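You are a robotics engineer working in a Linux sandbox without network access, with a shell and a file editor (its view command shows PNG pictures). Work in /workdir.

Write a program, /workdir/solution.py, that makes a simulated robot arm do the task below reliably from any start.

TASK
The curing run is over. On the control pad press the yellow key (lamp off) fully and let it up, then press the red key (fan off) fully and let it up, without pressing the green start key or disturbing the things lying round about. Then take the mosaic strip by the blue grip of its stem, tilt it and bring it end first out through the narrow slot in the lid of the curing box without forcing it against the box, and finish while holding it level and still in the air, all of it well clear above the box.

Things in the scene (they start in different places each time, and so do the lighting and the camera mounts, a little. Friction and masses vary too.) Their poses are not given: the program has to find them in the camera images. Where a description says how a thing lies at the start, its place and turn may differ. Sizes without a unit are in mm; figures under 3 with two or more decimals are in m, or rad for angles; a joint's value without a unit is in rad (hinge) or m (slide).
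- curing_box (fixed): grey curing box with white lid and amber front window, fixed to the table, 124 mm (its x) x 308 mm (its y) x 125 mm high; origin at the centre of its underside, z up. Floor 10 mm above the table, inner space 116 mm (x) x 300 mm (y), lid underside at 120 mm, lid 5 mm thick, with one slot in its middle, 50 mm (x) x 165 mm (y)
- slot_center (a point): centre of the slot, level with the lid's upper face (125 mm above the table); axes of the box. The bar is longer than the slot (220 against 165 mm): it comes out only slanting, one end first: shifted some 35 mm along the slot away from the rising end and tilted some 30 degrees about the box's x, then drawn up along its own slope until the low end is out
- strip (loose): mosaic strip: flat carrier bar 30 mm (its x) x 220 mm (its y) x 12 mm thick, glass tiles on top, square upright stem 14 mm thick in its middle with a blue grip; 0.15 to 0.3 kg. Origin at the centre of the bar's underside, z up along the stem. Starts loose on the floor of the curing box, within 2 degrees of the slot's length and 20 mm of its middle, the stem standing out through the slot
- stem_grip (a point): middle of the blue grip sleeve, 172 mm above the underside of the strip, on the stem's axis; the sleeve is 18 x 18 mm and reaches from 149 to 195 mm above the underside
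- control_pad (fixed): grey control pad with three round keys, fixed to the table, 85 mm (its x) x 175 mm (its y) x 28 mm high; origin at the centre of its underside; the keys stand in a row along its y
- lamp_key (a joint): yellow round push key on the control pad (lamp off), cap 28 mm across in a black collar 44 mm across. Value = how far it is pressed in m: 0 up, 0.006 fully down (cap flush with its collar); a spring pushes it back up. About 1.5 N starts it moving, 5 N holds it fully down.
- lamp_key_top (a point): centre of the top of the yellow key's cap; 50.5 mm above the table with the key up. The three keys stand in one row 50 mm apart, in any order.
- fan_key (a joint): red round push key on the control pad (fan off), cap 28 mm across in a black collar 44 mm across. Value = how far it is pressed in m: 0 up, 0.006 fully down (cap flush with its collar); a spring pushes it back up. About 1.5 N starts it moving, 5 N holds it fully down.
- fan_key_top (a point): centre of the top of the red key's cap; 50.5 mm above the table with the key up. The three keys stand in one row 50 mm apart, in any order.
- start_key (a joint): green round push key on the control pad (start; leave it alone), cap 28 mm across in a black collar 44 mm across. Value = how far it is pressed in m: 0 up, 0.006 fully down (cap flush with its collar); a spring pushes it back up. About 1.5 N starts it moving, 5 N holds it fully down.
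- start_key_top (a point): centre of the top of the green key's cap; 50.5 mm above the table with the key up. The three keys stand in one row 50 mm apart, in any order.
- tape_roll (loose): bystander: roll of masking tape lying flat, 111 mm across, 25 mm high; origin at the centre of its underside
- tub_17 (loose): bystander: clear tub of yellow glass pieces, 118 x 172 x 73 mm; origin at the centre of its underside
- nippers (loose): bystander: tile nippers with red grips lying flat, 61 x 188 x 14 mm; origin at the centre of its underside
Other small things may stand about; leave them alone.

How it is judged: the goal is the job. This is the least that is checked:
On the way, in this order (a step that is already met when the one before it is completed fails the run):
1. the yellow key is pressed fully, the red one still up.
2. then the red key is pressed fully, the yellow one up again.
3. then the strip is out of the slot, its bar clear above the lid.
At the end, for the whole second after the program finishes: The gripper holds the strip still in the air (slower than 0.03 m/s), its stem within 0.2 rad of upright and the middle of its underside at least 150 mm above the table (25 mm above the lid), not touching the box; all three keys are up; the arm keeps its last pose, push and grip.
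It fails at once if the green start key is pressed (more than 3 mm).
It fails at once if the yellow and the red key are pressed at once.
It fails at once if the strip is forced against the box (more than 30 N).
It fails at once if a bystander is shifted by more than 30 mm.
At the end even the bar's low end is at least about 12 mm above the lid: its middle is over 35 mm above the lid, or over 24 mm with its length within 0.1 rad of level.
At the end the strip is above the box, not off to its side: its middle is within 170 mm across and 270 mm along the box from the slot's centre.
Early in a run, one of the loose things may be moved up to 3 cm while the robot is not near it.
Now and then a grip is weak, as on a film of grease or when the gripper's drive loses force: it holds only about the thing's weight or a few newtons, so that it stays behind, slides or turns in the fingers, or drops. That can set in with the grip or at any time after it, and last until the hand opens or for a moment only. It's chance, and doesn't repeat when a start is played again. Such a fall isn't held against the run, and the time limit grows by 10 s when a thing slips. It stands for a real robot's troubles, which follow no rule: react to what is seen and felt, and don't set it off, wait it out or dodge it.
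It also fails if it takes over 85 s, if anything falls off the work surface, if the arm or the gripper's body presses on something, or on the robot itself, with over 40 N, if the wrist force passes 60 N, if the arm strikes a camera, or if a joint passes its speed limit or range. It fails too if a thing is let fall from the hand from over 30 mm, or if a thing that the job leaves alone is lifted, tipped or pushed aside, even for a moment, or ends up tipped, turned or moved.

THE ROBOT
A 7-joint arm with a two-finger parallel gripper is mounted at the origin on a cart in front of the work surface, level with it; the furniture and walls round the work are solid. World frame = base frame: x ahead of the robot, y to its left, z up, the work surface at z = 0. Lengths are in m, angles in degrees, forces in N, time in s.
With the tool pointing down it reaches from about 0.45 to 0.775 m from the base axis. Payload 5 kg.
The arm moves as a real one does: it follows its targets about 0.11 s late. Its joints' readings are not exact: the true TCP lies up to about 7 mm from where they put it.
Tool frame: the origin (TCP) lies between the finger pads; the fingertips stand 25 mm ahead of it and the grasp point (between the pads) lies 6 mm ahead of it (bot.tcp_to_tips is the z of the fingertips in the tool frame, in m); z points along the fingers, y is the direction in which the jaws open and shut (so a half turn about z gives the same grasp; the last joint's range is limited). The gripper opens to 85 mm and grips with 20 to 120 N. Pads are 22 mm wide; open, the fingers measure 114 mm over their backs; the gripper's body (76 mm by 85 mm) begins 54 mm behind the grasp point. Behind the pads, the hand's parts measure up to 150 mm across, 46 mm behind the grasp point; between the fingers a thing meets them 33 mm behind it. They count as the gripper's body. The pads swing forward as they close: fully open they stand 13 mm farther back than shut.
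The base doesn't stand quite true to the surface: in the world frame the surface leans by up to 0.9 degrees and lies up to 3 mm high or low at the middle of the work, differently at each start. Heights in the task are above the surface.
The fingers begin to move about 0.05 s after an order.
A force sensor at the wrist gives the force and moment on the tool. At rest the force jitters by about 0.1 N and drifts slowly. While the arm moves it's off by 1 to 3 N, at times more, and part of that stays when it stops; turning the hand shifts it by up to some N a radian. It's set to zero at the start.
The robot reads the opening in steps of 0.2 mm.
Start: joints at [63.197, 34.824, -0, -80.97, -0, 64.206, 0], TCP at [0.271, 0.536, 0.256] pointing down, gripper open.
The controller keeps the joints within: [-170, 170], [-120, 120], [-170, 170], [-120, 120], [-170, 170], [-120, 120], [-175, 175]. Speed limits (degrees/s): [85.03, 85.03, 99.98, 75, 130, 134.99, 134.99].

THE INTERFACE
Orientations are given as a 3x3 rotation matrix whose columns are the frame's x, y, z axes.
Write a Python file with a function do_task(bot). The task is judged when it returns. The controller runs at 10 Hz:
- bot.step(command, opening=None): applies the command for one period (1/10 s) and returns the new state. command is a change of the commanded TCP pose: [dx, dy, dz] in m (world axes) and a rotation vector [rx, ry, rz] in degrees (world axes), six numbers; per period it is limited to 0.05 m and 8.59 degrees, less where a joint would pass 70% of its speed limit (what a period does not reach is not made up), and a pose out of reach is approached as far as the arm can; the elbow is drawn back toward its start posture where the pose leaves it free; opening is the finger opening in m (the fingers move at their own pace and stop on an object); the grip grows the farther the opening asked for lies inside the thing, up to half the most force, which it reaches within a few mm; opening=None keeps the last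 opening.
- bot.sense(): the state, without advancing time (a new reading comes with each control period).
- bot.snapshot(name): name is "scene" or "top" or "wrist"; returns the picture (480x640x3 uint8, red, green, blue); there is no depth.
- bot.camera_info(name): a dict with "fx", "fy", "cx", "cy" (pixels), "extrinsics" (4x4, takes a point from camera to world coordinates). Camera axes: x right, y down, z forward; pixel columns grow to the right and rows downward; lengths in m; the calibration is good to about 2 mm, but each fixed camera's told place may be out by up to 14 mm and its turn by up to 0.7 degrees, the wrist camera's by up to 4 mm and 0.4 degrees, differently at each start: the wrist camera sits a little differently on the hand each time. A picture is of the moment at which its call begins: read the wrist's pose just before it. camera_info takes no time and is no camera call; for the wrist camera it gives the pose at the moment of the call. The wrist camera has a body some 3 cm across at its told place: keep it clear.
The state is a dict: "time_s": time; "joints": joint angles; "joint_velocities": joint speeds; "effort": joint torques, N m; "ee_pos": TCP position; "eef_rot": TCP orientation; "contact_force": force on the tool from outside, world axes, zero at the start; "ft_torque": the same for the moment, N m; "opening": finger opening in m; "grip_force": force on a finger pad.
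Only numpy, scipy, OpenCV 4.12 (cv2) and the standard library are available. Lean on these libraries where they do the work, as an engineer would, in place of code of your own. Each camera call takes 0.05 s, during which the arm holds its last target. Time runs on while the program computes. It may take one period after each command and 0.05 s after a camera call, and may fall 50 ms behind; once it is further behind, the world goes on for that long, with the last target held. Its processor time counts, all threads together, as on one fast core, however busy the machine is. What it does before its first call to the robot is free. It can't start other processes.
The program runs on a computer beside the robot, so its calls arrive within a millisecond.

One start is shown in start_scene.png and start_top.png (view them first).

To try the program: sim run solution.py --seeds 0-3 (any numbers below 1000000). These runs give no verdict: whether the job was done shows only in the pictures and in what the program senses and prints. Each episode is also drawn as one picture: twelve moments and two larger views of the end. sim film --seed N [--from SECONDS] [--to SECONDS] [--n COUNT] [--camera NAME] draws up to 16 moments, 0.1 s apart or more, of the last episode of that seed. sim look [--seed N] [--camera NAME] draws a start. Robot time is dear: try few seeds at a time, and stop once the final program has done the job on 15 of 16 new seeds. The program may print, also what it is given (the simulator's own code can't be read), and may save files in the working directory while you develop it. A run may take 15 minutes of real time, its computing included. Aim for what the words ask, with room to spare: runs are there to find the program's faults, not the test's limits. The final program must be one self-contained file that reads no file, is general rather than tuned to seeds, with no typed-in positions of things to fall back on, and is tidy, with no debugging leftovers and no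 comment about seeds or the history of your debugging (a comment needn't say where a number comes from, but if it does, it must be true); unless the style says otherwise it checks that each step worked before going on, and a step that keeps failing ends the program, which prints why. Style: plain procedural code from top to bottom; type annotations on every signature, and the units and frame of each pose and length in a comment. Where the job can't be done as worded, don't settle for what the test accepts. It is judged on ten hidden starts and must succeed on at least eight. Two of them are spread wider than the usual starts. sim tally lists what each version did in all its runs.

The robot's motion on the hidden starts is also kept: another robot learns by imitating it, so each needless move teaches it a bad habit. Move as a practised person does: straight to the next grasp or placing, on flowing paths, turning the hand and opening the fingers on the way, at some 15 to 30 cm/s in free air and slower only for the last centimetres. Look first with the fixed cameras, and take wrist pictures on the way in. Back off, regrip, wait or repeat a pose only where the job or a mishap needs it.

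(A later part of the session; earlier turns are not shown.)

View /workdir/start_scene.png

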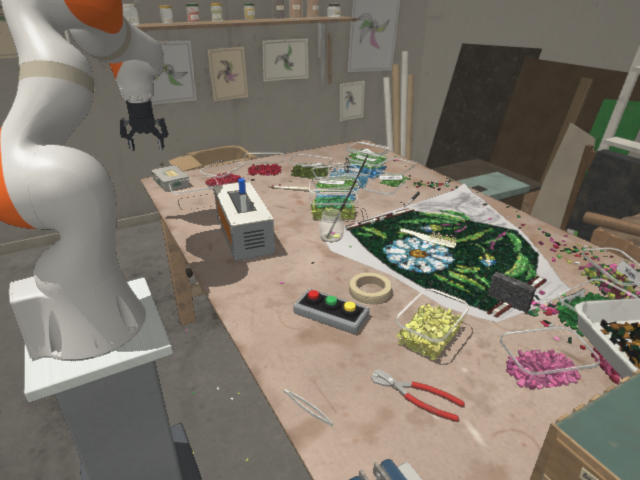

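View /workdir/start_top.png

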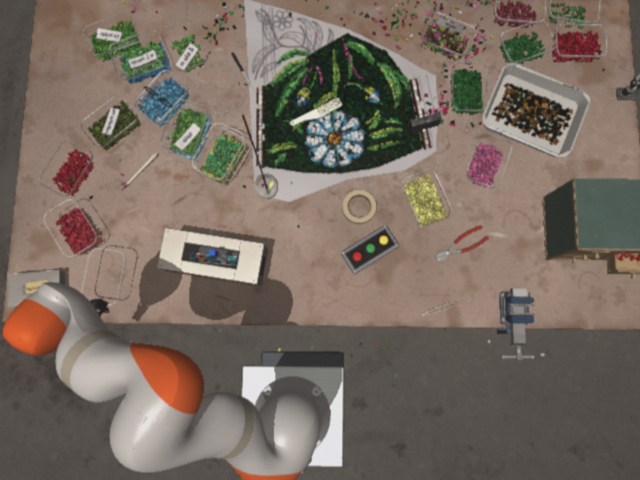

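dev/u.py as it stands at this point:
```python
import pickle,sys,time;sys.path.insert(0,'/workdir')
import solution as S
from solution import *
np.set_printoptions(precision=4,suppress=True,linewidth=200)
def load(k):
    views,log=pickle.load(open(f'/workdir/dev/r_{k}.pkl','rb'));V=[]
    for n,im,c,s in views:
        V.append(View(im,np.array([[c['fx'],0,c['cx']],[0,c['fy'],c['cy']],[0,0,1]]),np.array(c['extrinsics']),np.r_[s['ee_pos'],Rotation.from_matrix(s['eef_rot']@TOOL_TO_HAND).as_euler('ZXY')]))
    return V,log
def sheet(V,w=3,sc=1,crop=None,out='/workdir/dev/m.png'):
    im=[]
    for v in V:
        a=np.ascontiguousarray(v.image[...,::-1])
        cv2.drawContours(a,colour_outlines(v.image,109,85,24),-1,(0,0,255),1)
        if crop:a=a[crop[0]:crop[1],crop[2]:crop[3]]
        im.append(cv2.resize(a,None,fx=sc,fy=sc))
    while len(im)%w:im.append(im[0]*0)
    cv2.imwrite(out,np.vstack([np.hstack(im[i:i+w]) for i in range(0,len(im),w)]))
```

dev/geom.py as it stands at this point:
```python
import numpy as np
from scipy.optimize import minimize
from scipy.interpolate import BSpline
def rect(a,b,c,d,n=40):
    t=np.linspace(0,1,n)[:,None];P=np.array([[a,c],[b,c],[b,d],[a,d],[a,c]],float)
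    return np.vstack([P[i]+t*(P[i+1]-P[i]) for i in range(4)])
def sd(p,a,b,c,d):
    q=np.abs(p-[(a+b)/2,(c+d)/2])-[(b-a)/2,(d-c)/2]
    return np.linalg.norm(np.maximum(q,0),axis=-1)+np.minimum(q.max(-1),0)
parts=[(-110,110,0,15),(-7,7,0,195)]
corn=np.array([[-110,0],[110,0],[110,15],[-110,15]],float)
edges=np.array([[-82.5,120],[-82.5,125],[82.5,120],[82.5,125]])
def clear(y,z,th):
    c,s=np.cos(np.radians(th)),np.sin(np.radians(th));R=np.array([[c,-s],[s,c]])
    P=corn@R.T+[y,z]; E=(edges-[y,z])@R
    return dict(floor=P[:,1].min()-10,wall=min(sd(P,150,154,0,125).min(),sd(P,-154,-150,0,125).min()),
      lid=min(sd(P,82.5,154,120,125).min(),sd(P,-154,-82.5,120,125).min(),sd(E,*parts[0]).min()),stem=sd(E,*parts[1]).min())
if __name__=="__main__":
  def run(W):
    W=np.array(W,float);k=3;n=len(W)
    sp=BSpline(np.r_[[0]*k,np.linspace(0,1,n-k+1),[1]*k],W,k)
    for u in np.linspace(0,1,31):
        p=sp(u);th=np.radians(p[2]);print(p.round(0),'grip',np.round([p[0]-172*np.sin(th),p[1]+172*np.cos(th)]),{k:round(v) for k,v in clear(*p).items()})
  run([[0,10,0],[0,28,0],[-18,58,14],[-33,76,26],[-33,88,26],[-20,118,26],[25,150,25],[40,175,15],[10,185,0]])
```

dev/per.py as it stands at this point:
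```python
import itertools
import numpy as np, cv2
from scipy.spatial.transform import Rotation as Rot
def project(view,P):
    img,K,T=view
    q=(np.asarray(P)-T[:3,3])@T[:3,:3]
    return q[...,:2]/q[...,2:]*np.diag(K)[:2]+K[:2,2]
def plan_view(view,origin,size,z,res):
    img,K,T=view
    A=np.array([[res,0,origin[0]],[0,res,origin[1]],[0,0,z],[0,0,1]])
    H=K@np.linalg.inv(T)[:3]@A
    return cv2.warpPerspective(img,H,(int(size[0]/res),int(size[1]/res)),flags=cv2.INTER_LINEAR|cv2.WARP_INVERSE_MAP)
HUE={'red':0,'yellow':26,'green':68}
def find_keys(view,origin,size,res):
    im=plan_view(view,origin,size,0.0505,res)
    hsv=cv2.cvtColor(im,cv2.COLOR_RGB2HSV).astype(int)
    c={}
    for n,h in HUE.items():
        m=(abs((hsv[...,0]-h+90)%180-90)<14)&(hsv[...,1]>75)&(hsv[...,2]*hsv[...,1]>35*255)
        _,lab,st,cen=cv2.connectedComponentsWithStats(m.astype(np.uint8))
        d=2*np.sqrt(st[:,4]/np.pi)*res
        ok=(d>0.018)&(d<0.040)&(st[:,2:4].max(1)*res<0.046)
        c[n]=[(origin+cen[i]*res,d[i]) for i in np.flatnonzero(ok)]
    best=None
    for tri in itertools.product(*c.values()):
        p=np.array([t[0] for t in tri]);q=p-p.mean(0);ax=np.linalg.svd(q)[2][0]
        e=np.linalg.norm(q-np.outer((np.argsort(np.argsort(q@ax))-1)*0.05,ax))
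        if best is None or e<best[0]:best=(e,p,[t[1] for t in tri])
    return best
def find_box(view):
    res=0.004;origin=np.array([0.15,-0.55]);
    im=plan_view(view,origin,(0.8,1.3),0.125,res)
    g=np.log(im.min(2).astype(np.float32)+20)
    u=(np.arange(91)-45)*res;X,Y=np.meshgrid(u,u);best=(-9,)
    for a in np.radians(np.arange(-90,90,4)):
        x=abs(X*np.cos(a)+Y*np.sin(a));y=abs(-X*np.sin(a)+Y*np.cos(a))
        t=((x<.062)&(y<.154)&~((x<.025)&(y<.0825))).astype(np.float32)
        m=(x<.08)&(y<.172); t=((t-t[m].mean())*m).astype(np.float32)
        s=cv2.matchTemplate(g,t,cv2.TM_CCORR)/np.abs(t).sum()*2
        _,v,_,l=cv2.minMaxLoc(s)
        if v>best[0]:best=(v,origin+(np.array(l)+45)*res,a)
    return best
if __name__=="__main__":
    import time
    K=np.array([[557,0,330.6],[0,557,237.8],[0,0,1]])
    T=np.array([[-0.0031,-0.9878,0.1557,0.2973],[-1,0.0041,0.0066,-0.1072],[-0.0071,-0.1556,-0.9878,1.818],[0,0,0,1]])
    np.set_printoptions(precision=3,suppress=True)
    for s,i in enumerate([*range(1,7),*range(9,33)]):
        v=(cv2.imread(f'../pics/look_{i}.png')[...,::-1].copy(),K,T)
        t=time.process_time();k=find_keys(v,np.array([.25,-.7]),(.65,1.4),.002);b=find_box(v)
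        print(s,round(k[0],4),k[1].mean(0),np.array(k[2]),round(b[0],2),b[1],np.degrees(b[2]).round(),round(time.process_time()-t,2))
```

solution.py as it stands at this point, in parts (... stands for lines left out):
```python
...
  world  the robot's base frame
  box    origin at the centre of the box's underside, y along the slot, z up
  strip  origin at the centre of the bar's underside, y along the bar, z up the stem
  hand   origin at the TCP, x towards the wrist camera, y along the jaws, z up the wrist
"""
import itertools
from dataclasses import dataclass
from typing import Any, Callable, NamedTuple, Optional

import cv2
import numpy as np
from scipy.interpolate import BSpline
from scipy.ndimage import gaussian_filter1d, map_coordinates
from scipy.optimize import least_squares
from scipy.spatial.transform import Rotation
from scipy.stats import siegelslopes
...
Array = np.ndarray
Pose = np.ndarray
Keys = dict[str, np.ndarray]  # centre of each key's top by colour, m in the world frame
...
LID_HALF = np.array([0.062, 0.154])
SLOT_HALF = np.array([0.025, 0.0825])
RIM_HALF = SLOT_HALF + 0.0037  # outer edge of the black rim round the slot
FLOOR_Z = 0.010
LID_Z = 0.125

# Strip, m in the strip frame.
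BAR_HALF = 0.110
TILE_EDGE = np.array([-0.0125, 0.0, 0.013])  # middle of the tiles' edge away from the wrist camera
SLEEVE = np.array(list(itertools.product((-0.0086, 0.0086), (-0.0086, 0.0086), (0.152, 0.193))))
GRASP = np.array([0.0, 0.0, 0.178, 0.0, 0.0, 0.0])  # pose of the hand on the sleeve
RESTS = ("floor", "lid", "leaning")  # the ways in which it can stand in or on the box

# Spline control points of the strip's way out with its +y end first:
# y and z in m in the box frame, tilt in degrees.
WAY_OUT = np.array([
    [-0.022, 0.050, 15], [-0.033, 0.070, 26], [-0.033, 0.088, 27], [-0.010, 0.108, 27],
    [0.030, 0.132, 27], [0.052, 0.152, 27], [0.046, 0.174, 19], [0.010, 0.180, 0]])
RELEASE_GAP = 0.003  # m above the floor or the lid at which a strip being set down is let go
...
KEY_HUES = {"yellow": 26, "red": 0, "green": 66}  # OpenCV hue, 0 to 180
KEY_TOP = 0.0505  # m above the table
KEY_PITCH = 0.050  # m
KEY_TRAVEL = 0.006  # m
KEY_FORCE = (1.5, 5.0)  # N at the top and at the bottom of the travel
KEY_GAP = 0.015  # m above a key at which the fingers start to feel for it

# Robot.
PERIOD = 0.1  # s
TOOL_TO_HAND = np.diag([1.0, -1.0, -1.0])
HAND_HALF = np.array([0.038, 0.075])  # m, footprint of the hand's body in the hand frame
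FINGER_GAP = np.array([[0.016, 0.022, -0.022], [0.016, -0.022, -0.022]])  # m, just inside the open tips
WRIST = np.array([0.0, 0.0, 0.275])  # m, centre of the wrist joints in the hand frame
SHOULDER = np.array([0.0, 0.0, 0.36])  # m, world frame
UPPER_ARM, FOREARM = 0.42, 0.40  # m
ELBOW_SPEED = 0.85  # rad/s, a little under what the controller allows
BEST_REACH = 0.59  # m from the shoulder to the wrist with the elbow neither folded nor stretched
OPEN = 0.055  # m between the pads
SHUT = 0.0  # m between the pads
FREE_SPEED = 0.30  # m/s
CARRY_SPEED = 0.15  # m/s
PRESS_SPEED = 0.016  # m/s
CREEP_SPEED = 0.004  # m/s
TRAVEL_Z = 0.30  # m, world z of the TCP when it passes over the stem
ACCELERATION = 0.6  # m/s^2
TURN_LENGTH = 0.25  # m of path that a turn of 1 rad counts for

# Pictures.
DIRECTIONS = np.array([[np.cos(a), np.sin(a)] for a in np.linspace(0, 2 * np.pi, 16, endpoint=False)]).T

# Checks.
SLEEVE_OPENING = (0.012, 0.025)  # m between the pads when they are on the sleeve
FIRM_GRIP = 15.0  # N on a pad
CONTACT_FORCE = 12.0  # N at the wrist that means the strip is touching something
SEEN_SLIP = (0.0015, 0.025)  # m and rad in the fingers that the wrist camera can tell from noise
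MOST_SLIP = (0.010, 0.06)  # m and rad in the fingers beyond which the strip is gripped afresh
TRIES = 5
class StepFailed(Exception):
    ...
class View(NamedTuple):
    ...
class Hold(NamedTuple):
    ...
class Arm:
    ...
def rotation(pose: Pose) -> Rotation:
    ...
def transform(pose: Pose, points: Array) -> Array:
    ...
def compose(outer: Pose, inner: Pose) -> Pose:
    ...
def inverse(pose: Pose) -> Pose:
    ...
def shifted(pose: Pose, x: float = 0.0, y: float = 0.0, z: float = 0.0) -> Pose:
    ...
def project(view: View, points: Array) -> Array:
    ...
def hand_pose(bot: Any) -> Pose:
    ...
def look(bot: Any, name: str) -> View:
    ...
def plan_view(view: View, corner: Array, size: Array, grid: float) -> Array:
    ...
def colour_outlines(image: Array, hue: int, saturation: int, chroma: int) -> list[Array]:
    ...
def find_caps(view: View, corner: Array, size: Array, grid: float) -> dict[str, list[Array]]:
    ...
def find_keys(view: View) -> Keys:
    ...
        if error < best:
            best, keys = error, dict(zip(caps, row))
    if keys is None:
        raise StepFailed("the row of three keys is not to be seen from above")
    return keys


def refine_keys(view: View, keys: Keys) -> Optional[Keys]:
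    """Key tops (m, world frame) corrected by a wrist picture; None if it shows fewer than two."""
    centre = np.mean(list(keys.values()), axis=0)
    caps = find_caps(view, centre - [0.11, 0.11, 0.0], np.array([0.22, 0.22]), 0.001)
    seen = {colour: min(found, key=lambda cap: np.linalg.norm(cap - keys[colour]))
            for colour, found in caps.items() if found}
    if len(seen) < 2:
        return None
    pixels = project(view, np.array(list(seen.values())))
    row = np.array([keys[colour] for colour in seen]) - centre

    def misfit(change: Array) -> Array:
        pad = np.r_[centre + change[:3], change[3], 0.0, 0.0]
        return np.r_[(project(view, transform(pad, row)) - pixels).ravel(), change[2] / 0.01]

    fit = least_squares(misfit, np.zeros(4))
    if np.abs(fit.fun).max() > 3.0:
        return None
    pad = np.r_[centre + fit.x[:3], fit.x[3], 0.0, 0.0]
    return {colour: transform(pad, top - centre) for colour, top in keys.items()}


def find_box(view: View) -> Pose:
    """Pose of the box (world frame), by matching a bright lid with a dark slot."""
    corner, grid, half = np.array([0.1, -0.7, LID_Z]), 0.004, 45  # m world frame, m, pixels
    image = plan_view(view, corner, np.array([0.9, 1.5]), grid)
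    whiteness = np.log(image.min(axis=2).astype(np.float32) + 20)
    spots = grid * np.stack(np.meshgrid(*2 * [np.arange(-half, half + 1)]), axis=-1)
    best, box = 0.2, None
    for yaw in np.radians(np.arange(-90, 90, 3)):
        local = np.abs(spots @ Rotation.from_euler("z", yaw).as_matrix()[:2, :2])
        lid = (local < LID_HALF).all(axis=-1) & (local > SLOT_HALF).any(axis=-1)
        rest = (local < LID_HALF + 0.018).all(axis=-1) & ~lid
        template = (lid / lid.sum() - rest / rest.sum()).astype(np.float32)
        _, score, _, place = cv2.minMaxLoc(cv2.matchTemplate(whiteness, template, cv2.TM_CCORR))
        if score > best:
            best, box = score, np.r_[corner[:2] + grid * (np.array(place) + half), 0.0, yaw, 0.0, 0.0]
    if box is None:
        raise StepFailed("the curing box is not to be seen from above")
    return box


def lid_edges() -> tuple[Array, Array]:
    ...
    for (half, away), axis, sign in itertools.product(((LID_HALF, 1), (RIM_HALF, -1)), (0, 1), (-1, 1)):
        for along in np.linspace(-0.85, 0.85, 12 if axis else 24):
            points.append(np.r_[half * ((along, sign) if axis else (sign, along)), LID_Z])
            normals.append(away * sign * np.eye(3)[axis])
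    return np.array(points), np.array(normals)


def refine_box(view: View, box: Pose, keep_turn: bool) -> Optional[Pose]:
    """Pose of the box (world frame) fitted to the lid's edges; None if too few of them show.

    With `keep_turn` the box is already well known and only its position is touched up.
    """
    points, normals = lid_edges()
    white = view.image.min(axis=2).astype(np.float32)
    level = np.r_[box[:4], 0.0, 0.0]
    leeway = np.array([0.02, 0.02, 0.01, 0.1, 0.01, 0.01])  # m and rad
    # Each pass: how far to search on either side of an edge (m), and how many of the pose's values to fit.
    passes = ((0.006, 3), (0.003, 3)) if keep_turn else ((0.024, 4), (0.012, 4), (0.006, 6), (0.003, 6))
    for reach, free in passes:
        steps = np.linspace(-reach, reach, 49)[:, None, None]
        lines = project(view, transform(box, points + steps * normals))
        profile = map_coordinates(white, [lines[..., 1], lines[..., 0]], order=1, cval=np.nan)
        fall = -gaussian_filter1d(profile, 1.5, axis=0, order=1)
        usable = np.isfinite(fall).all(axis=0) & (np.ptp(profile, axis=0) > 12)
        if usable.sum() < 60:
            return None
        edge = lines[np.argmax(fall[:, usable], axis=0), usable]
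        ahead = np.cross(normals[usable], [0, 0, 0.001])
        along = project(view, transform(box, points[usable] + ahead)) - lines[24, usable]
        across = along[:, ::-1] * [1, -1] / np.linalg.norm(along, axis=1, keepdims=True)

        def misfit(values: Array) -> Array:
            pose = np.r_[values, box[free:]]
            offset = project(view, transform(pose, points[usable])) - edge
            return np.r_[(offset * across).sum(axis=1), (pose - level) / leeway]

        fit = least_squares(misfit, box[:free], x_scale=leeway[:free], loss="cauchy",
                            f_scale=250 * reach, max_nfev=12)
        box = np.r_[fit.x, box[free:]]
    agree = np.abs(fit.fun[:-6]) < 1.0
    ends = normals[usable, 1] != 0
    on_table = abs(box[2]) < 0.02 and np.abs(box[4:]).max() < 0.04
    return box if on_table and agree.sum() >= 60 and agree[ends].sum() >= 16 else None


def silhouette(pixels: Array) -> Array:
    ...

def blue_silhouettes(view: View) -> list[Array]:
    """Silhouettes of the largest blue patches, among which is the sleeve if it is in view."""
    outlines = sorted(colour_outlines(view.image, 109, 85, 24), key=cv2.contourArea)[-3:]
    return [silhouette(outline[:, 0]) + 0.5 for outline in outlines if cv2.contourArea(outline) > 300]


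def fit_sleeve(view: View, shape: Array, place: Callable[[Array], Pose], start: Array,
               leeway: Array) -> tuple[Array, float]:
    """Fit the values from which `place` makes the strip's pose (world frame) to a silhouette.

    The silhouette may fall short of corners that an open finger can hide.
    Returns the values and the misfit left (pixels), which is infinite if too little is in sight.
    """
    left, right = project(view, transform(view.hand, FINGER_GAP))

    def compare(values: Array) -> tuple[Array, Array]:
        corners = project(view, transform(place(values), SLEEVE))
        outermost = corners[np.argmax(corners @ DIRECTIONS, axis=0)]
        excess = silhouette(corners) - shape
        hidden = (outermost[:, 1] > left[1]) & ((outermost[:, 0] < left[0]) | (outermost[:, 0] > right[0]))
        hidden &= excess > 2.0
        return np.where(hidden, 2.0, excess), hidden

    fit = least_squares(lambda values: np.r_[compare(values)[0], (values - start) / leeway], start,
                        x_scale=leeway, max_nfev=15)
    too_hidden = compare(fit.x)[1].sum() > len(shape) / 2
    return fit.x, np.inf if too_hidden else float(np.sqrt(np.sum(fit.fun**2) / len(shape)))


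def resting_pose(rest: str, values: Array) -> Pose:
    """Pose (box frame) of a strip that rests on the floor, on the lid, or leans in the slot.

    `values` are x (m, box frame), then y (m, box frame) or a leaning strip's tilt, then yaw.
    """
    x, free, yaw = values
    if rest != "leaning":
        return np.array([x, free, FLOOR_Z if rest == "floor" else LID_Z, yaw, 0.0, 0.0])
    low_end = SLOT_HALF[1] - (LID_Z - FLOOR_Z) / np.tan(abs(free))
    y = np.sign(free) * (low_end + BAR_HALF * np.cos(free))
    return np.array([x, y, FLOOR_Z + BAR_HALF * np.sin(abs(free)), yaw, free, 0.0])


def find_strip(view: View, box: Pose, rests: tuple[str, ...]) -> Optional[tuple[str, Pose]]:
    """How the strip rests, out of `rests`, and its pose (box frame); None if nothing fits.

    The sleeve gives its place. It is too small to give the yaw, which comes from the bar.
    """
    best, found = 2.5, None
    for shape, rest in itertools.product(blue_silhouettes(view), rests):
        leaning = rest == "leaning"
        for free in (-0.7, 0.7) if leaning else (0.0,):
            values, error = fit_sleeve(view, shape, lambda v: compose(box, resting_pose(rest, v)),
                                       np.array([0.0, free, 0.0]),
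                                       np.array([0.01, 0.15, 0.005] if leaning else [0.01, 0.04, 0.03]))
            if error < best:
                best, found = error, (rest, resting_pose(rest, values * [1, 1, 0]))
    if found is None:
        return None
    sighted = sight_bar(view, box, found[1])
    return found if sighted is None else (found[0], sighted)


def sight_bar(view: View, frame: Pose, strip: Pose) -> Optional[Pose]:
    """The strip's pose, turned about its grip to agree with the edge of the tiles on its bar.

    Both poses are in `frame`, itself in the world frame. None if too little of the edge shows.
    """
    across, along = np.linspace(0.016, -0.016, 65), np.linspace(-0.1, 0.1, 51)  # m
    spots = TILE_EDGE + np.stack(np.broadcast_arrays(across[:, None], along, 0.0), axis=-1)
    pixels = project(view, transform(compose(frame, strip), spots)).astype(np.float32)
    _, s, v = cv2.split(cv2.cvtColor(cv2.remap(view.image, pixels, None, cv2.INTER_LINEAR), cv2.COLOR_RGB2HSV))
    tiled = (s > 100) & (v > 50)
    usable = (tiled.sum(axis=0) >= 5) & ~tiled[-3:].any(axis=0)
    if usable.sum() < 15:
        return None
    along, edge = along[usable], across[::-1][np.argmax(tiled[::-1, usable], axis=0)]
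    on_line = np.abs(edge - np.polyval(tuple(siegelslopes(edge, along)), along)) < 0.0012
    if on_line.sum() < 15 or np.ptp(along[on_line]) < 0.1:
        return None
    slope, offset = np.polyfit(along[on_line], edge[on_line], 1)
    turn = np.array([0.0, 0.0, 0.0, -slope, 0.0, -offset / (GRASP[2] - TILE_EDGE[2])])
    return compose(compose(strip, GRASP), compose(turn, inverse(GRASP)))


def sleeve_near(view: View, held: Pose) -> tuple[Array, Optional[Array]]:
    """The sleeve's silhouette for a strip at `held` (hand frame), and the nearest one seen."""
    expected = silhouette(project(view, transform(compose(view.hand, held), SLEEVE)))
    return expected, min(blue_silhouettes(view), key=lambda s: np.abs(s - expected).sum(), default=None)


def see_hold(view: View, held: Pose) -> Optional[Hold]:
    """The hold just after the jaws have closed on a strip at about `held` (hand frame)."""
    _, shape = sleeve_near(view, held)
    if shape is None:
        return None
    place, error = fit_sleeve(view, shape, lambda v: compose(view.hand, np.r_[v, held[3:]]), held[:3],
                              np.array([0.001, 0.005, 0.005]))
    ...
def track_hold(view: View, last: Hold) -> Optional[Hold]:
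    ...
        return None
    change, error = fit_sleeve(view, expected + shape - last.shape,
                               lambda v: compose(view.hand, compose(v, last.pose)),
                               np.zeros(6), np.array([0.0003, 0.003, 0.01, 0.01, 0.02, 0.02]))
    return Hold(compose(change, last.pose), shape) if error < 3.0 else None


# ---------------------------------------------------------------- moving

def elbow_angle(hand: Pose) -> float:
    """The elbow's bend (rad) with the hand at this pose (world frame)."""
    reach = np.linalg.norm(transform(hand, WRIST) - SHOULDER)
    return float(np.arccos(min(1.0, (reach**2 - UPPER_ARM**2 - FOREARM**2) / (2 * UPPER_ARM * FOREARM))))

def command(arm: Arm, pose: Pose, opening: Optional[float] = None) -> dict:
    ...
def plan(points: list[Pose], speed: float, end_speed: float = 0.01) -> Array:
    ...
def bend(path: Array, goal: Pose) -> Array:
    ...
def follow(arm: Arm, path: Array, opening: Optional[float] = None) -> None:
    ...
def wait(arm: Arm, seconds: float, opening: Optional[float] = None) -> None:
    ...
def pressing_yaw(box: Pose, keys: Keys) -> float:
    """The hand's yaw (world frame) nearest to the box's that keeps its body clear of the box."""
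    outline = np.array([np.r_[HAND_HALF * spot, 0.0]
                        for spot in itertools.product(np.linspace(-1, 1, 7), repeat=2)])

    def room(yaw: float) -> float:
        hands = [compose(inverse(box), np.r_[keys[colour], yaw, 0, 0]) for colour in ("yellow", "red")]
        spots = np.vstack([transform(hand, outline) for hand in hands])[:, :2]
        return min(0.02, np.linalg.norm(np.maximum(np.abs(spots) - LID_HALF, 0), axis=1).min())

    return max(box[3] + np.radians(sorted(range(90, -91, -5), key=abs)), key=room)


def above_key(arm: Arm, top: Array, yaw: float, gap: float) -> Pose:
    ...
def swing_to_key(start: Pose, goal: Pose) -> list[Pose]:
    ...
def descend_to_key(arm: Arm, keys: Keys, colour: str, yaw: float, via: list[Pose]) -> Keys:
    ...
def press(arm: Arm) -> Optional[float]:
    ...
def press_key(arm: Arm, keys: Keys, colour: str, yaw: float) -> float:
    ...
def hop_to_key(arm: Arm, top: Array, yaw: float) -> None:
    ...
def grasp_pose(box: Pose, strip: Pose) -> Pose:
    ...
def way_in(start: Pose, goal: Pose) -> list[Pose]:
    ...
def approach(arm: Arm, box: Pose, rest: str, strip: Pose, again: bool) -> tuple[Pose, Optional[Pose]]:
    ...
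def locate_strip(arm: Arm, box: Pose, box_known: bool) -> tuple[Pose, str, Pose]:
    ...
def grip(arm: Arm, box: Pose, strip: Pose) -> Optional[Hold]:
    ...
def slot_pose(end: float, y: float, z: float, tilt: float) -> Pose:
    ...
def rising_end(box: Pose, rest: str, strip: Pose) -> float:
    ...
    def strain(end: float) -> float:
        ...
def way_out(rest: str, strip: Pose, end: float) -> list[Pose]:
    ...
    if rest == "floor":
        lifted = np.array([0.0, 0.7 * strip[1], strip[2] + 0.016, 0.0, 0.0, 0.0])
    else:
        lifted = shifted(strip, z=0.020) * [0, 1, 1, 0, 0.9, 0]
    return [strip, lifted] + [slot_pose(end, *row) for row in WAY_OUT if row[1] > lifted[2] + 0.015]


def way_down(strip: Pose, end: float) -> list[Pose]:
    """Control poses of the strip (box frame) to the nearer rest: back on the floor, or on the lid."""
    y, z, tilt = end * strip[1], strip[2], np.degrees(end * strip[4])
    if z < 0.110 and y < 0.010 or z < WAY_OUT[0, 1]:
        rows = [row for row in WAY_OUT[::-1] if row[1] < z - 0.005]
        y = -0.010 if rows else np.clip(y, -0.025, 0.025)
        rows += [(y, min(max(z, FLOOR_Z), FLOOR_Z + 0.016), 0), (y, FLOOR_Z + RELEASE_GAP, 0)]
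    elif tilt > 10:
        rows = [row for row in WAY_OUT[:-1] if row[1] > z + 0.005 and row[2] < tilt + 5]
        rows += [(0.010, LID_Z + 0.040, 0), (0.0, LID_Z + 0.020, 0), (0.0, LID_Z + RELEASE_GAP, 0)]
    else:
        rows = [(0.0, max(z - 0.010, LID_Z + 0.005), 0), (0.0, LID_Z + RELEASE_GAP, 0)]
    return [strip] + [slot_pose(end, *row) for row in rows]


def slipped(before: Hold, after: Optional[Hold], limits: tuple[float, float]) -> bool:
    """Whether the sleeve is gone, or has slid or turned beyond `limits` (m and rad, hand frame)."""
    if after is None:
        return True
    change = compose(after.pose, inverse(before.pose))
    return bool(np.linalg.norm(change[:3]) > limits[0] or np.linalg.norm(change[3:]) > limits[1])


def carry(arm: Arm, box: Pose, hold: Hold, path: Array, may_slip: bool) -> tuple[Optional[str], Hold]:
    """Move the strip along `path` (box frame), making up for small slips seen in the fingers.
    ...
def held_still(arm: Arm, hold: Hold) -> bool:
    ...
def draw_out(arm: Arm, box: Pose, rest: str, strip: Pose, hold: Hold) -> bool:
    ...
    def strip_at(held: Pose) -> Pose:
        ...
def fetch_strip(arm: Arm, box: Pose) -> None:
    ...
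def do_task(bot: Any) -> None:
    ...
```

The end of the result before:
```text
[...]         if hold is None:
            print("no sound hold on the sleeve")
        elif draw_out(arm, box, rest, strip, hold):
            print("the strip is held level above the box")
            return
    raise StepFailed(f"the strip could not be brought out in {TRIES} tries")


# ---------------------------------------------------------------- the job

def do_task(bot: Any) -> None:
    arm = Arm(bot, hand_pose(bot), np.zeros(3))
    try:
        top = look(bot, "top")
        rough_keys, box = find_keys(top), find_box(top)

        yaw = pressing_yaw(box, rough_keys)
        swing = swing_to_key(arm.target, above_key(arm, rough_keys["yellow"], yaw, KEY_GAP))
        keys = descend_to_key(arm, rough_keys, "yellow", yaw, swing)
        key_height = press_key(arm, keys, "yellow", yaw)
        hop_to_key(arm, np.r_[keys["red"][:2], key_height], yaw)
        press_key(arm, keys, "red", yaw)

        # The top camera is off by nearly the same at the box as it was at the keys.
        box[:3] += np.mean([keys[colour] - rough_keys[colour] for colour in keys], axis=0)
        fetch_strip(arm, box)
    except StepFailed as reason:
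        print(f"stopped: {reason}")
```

```bash
cd /workdir; python3 - <<'E'
s=open('solution.py').read()
def rep(a,b):
    global s
    assert s.count(a)==1,(s.count(a),a)
    s=s.replace(a,b)
a=s.index('def refine_keys'); b=s.index('def find_box')
s=s[:a]+'''def refine_keys(view: View, keys: Keys) -> Optional[Keys]:
    """Key tops (m, world frame) corrected by a wrist picture; None if it shows no whole key."""
    centre = np.mean(list(keys.values()), axis=0)
    caps = find_caps(view, centre - [0.11, 0.11, 0.0], np.array([0.22, 0.22]), 0.001)
    seen = {colour: cap for colour in caps for cap in caps[colour] if np.linalg.norm(cap - keys[colour]) < 0.05}
    if not seen:
        return None
    pixels = project(view, np.array(list(seen.values())))
    row = np.array([keys[colour] for colour in seen]) - centre

    def misfit(change: Array) -> Array:
        """Pixel errors for a shift (m, world frame) and yaw of the pad; height and yaw resist change."""
        pad = np.r_[centre + change[:3], change[3], 0.0, 0.0]
        return np.r_[(project(view, transform(pad, row)) - pixels).ravel(), change[2:] / [0.01, 0.05]]

    fit = least_squares(misfit, np.zeros(4))
    if np.abs(fit.fun).max() > 3.0:
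        return None
    pad = np.r_[centre + fit.x[:3], fit.x[3], 0.0, 0.0]
    return {colour: transform(pad, top - centre) for colour, top in keys.items()}


'''+s[b:]
a=s.index('def fit_sleeve'); b=s.index('def resting_pose')
s=s[:a]+'''def fit_sleeve(view: View, shape: Array, frame: Pose, place: Callable[[Array], Pose], start: Array,
               leeway: Array) -> tuple[Array, float]:
    """Fit to a silhouette the values from which `place` makes the strip's pose in `frame`.

    `frame` is in the world frame. The silhouette may fall short where an open finger can hide it.
    Returns the values and the misfit left (pixels), which is infinite if too little is in sight.
    """
    left, right = project(view, transform(view.hand, FINGER_GAP))

    def compare(values: Array) -> tuple[Array, Array]:
        corners = project(view, transform(compose(frame, place(values)), SLEEVE))
        column, row = corners[np.argmax(corners @ DIRECTIONS, axis=0)].T
        excess = silhouette(corners) - shape
        hidden = (excess > 2.0) & (row > left[1]) & ((column < left[0]) | (column > right[0]))
        return np.where(hidden, 2.0, excess), hidden

    def misfit(values: Array) -> Array:
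        return np.r_[compare(values)[0], (values - start) / leeway]

    fit = least_squares(misfit, start, x_scale=leeway, max_nfev=15)
    too_hidden = compare(fit.x)[1].sum() > len(shape) / 2
    return fit.x, np.inf if too_hidden else float(np.sqrt(np.sum(fit.fun**2) / len(shape)))


'''+s[b:]
a=s.index('def find_strip'); b=s.index('def sight_bar'); c=s.index('def sleeve_near'); d=s.index('# ---------------------------------------------------------------- moving')
sight=s[b:c].replace("-> Optional[Pose]:","-> Pose:").replace("return None","return strip").replace("None if too little of the edge shows.","Unchanged if too little of the edge shows.")
s=s[:a]+sight+'''def find_strip(view: View, box: Pose, rests: tuple[str, ...]) -> Optional[tuple[str, Pose]]:
    """How the strip rests, out of `rests`, and its pose (box frame); None if nothing fits.

    `box` is in the world frame. The sleeve gives the strip's place, and the bar its yaw.
    """
    best, found = 2.5, None
    for shape, rest in itertools.product(blue_silhouettes(view), rests):
        leaning = rest == "leaning"
        leeway = np.array([0.01, 0.15, 0.005] if leaning else [0.01, 0.04, 0.03])
        for free in (-0.7, 0.7) if leaning else (0.0,):
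            values, error = fit_sleeve(view, shape, box, partial(resting_pose, rest),
                                       np.array([0.0, free, 0.0]), leeway)
            if error < best:
                best, found = error, (rest, resting_pose(rest, values * [1, 1, 0]))
    return found and (found[0], sight_bar(view, box, found[1]))


def sleeve_near(view: View, held: Pose) -> tuple[Array, Optional[Array]]:
    """The sleeve's silhouette for a strip at `held` (hand frame), and the nearest one seen."""
    expected = silhouette(project(view, transform(compose(view.hand, held), SLEEVE)))
    shapes = blue_silhouettes(view)
    return expected, shapes[np.abs(shapes - expected).sum(axis=1).argmin()] if shapes else None


def see_hold(view: View, held: Pose) -> Optional[Hold]:
    """The hold just after the jaws have closed on a strip at about `held` (hand frame)."""
    def place(position: Array) -> Pose:
        return np.r_[position, held[3:]]

    _, shape = sleeve_near(view, held)
    if shape is None:
        return None
    position, error = fit_sleeve(view, shape, view.hand, place, held[:3], np.array([0.001, 0.005, 0.005]))
    return Hold(sight_bar(view, view.hand, place(position)), shape) if error < 3.0 else None


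def track_hold(view: View, last: Hold) -> Optional[Hold]:
    """The hold, followed on from the last one seen; None if the sleeve has left the fingers."""
    def place(change: Pose) -> Pose:
        return compose(change, last.pose)

    expected, shape = sleeve_near(view, last.pose)
    if shape is None:
        return None
    change, error = fit_sleeve(view, expected + shape - last.shape, view.hand, place, np.zeros(6),
                               np.array([0.0003, 0.003, 0.01, 0.01, 0.02, 0.02]))
    return Hold(sight_bar(view, view.hand, place(change)), shape) if error < 3.0 else None


'''+s[d:]
rep("from typing import","from functools import partial\nfrom typing import")
a=s.index('def way_down'); b=s.index('def slipped')
s=s[:a]+'''def way_down(strip: Pose, end: float) -> list[Pose]:
    """Control poses of the strip (box frame) to the nearest rest: floor, slot's edge or lid."""
    y, z, tilt = end * strip[1], strip[2], end * strip[4]
    run, rise = BAR_HALF * np.cos(tilt), BAR_HALF * np.sin(tilt)  # m from the middle to the high end
    if z + rise < LID_Z - 0.010 or (y + run < SLOT_HALF[1] and z < LID_Z):  # still inside the box
        rows = [row for row in WAY_OUT[::-1] if row[1] < z - 0.005]
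        y = -0.010 if rows else np.clip(y, -0.025, 0.025)
        rows += [(y, np.clip(z, FLOOR_Z, FLOOR_Z + 0.016), 0), (y, FLOOR_Z + RELEASE_GAP, 0)]
    elif z - rise < FLOOR_Z + 0.015:  # over the edge, with the low end near the floor
        leaning = resting_pose("leaning", np.array([0.0, end * max(tilt, 0.6), 0.0]))
        return [strip, shifted(leaning, z=RELEASE_GAP)]
    elif tilt > 0.17:  # on the way out
        rows = [row for row in WAY_OUT[:-1] if row[1] > z + 0.005 and row[2] < np.degrees(tilt) + 5]
        rows += [(0.010, LID_Z + 0.040, 0), (0.0, LID_Z + 0.020, 0), (0.0, LID_Z + RELEASE_GAP, 0)]
    else:  # above the lid
        rows = [(0.0, max(z - 0.010, LID_Z + 0.005), 0), (0.0, LID_Z + RELEASE_GAP, 0)]
    return [strip] + [slot_pose(end, *row) for row in rows]


'''+s[b:]
rep("FINGER_GAP = np.array([[0.016, 0.022, -0.022], [0.016, -0.022, -0.022]])  # m, just inside the open tips","FINGER_GAP = np.array([[0.016, 0.022, -0.022], [0.016, -0.022, -0.022]])  # m, hand frame: by the open tips")
rep("SLEEVE = np","# Corners of the part of the sleeve that shows blue.\nSLEEVE = np")
rep("DIRECTIONS = np","# Unit vectors in the picture along which silhouettes are measured.\nDIRECTIONS = np")
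rep("# Pictures.\n","")
rep('''    """The hand's yaw (world frame) nearest to the box's that keeps its body clear of the box."""''','''    """The hand's yaw nearest to the box's that keeps its body clear of the box; all world frame."""''')
open('solution.py','w').write(s)
E
grep -n lambda solution.py; awk 'length>112' solution.py; cd dev; cat > t10.py <<'E'
from u import *
import geom
def cl(P):
    c=[geom.clear(p[1]*1e3,p[2]*1e3,np.degrees(p[4])) for p in P]
    return round(min(min(x.values()) for x in c))
for st,rest in ((resting_pose('floor',[0,0,0]),'floor'),(resting_pose('leaning',[0,.6,0]),'leaning'),(resting_pose('lid',[0,0,0]),'lid')):
  P=plan(way_out(rest,st,1),.15)
  for sl in (0,.011):
    print(rest,sl,[(cl([shifted(p,z=-sl)]),cl(D),round(D[-1][2]*1e3)) for p in P for D in [plan(way_down(shifted(p,z=-sl),1),.15)]])
for k,h in (('253538',[-0.0001,-0.0017,-0.1752,0,0,0]),('299470',[-0.0004,0.0018,-0.1769,0,0,0]),('275757',[-0.001,0.0006,-0.1773,0,0,0]),('291459',[-0.0003,0.0017,-0.1766,0,0,0]),('309174',[-.0002,.0019,-.1772,0,0,0])):
    V,_=load(k);H=see_hold(V[8],np.array(h,float));t=time.process_time()
    C=np.array([compose(track_hold(v,H).pose,inverse(H.pose)) for v in V[9:]]);print(k,H.pose,np.abs(C).max(0),(time.process_time()-t)/len(C))
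    kr=find_keys(V[0]);print([refine_keys(v,kr)['yellow'] for v in V[1:4]])
K=np.array([[557,0,330.6],[0,557,237.8],[0,0,1]]);T=np.array([[-0.0031,-0.9878,0.1557,0.2973],[-1,0.0041,0.0066,-0.1072],[-0.0071,-0.1556,-0.9878,1.818],[0,0,0,1]])
for i in [*range(1,7),*range(9,33)]:
    v=View(cv2.imread(f'../pics/look_{i}.png')[...,::-1].copy(),K,T,None);k=find_keys(v);b=find_box(v);print(i,round(np.degrees(pressing_yaw(b,k)-b[3])),end='; ')
E
python3 t10.py
```

```text
floor 0 [(3, 3, 13), (8, 3, 13), (12, 3, 13), (13, 3, 13), (13, 3, 13), (13, 3, 13), (12, 3, 13), (12, 3, 13), (12, 3, 13), (13, 3, 13), (12, 3, 13), (15, 3, 13), (22, 3, 13), (25, 3, 128), (27, 3, 128), (27, 3, 128), (25, 3, 128), (23, 3, 128), (23, 3, 128), (23, 3, 128), (24, 3, 128), (22, 3, 128), (22, 3, 128), (26, 3, 128), (33, 3, 128), (40, 3, 128), (46, 3, 128), (50, 3, 128), (52, 3, 128), (53, 3, 128), (55, 3, 128)]
floor 0.011 [(-8, -6, 13), (-3, -2, 13), (1, 2, 13), (2, 3, 13), (2, 3, 13), (2, 3, 13), (1, 2, 13), (1, 2, 13), (2, 2, 13), (4, 3, 13), (9, 3, 13), (10, 3, 13), (11, 3, 13), (14, 3, 128), (16, 3, 128), (18, 3, 128), (20, 3, 128), (22, 3, 128), (26, 3, 128), (28, 3, 128), (25, 3, 128), (22, 3, 128), (19, 3, 128), (18, 3, 128), (22, 3, 128), (29, 3, 128), (35, 3, 128), (39, 3, 128), (41, 3, 128), (42, 3, 128), (44, 3, 128)]
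leaning 0 [(2, 2, 75), (6, 2, 75), (14, 3, 128), (20, 3, 128), (25, 3, 128), (28, 3, 128), (26, 3, 128), (24, 3, 128), (22, 3, 128), (23, 3, 128), (23, 3, 128), (23, 3, 128), (22, 3, 128), (24, 3, 128), (29, 3, 128), (36, 3, 128), (43, 3, 128), (48, 3, 128), (51, 3, 128), (53, 3, 128), (54, 3, 128), (55, 3, 128)]
leaning 0.011 [(-7, -7, 75), (-5, -2, 75), (3, 2, 75), (9, 3, 128), (14, 3, 128), (17, 3, 128), (19, 3, 128), (21, 3, 128), (24, 3, 128), (29, 3, 128), (27, 3, 128), (24, 3, 128), (21, 3, 128), (17, 3, 128), (19, 3, 128), (25, 3, 128), (32, 3, 128), (37, 3, 128), (40, 3, 128), (42, 3, 128), (43, 3, 128), (44, 3, 128)]
lid 0 [(3, 3, 128), (11, 3, 128), (24, 3, 128), (36, 3, 128), (44, 3, 128), (49, 3, 128), (52, 3, 128), (54, 3, 128), (55, 3, 128)]
lid 0.011 [(-7, -6, 128), (0, 1, 128), (13, 3, 128), (25, 3, 128), (33, 3, 128), (38, 3, 128), (41, 3, 128), (43, 3, 128), (44, 3, 128)]
253538 [ 0.001  -0.0017 -0.1752 -0.0539  0.     -0.0055] [0.     0.0001 0.0003 0.0031 0.0097 0.0046] 0.010872684235294116
[array([ 0.4709, -0.3785,  0.0458]), array([ 0.4708, -0.3772,  0.0436]), array([ 0.4715, -0.3767,  0.0449])]
299470 [ 0.0008  0.0018 -0.177   0.0075  0.     -0.0066] [0.     0.     0.0003 0.0038 0.0007 0.0025] 0.0076954470588235235
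[array([ 0.4595, -0.2708,  0.0497]), array([ 0.459 , -0.2714,  0.0488]), array([ 0.4589, -0.2716,  0.0493])]
275757 [ 0.0003  0.0006 -0.1775 -0.0031  0.     -0.0084] [0.0001 0.0002 0.0006 0.0094 0.01   0.0027] 0.010292419647058822
[array([ 0.5803, -0.3578,  0.0486]), array([ 0.5798, -0.3575,  0.0475]), array([ 0.5797, -0.3566,  0.0481])]
291459 [ 0.0001  0.0017 -0.1767  0.0061  0.     -0.0019] [0.0001 0.0002 0.0003 0.003  0.0064 0.0061] 0.008259361058823522
[array([ 0.4433, -0.3174,  0.0501]), array([ 0.4432, -0.3177,  0.0515]), array([ 0.4425, -0.3176,  0.0511])]
309174 [ 0.0013  0.0019 -0.1772  0.0008  0.     -0.0082] [0.     0.0001 0.0002 0.0056 0.0034 0.0039] 0.008044032866666662
[array([ 0.5054, -0.1862,  0.0507]), array([ 0.505 , -0.1867,  0.0498]), array([ 0.5048, -0.1862,  0.0521])]
1 0; 2 0; 3 0; 4 0; 5 0; 6 0; 9 0; 10 0; 11 0; 12 0; 13 0; 14 0; 15 0; 16 0; 17 0; 18 0; 19 0; 20 0; 21 0; 22 0; 23 0; 24 0; 25 0; 26 0; 27 0; 28 0; 29 0; 30 0; 31 0; 32 0;
```

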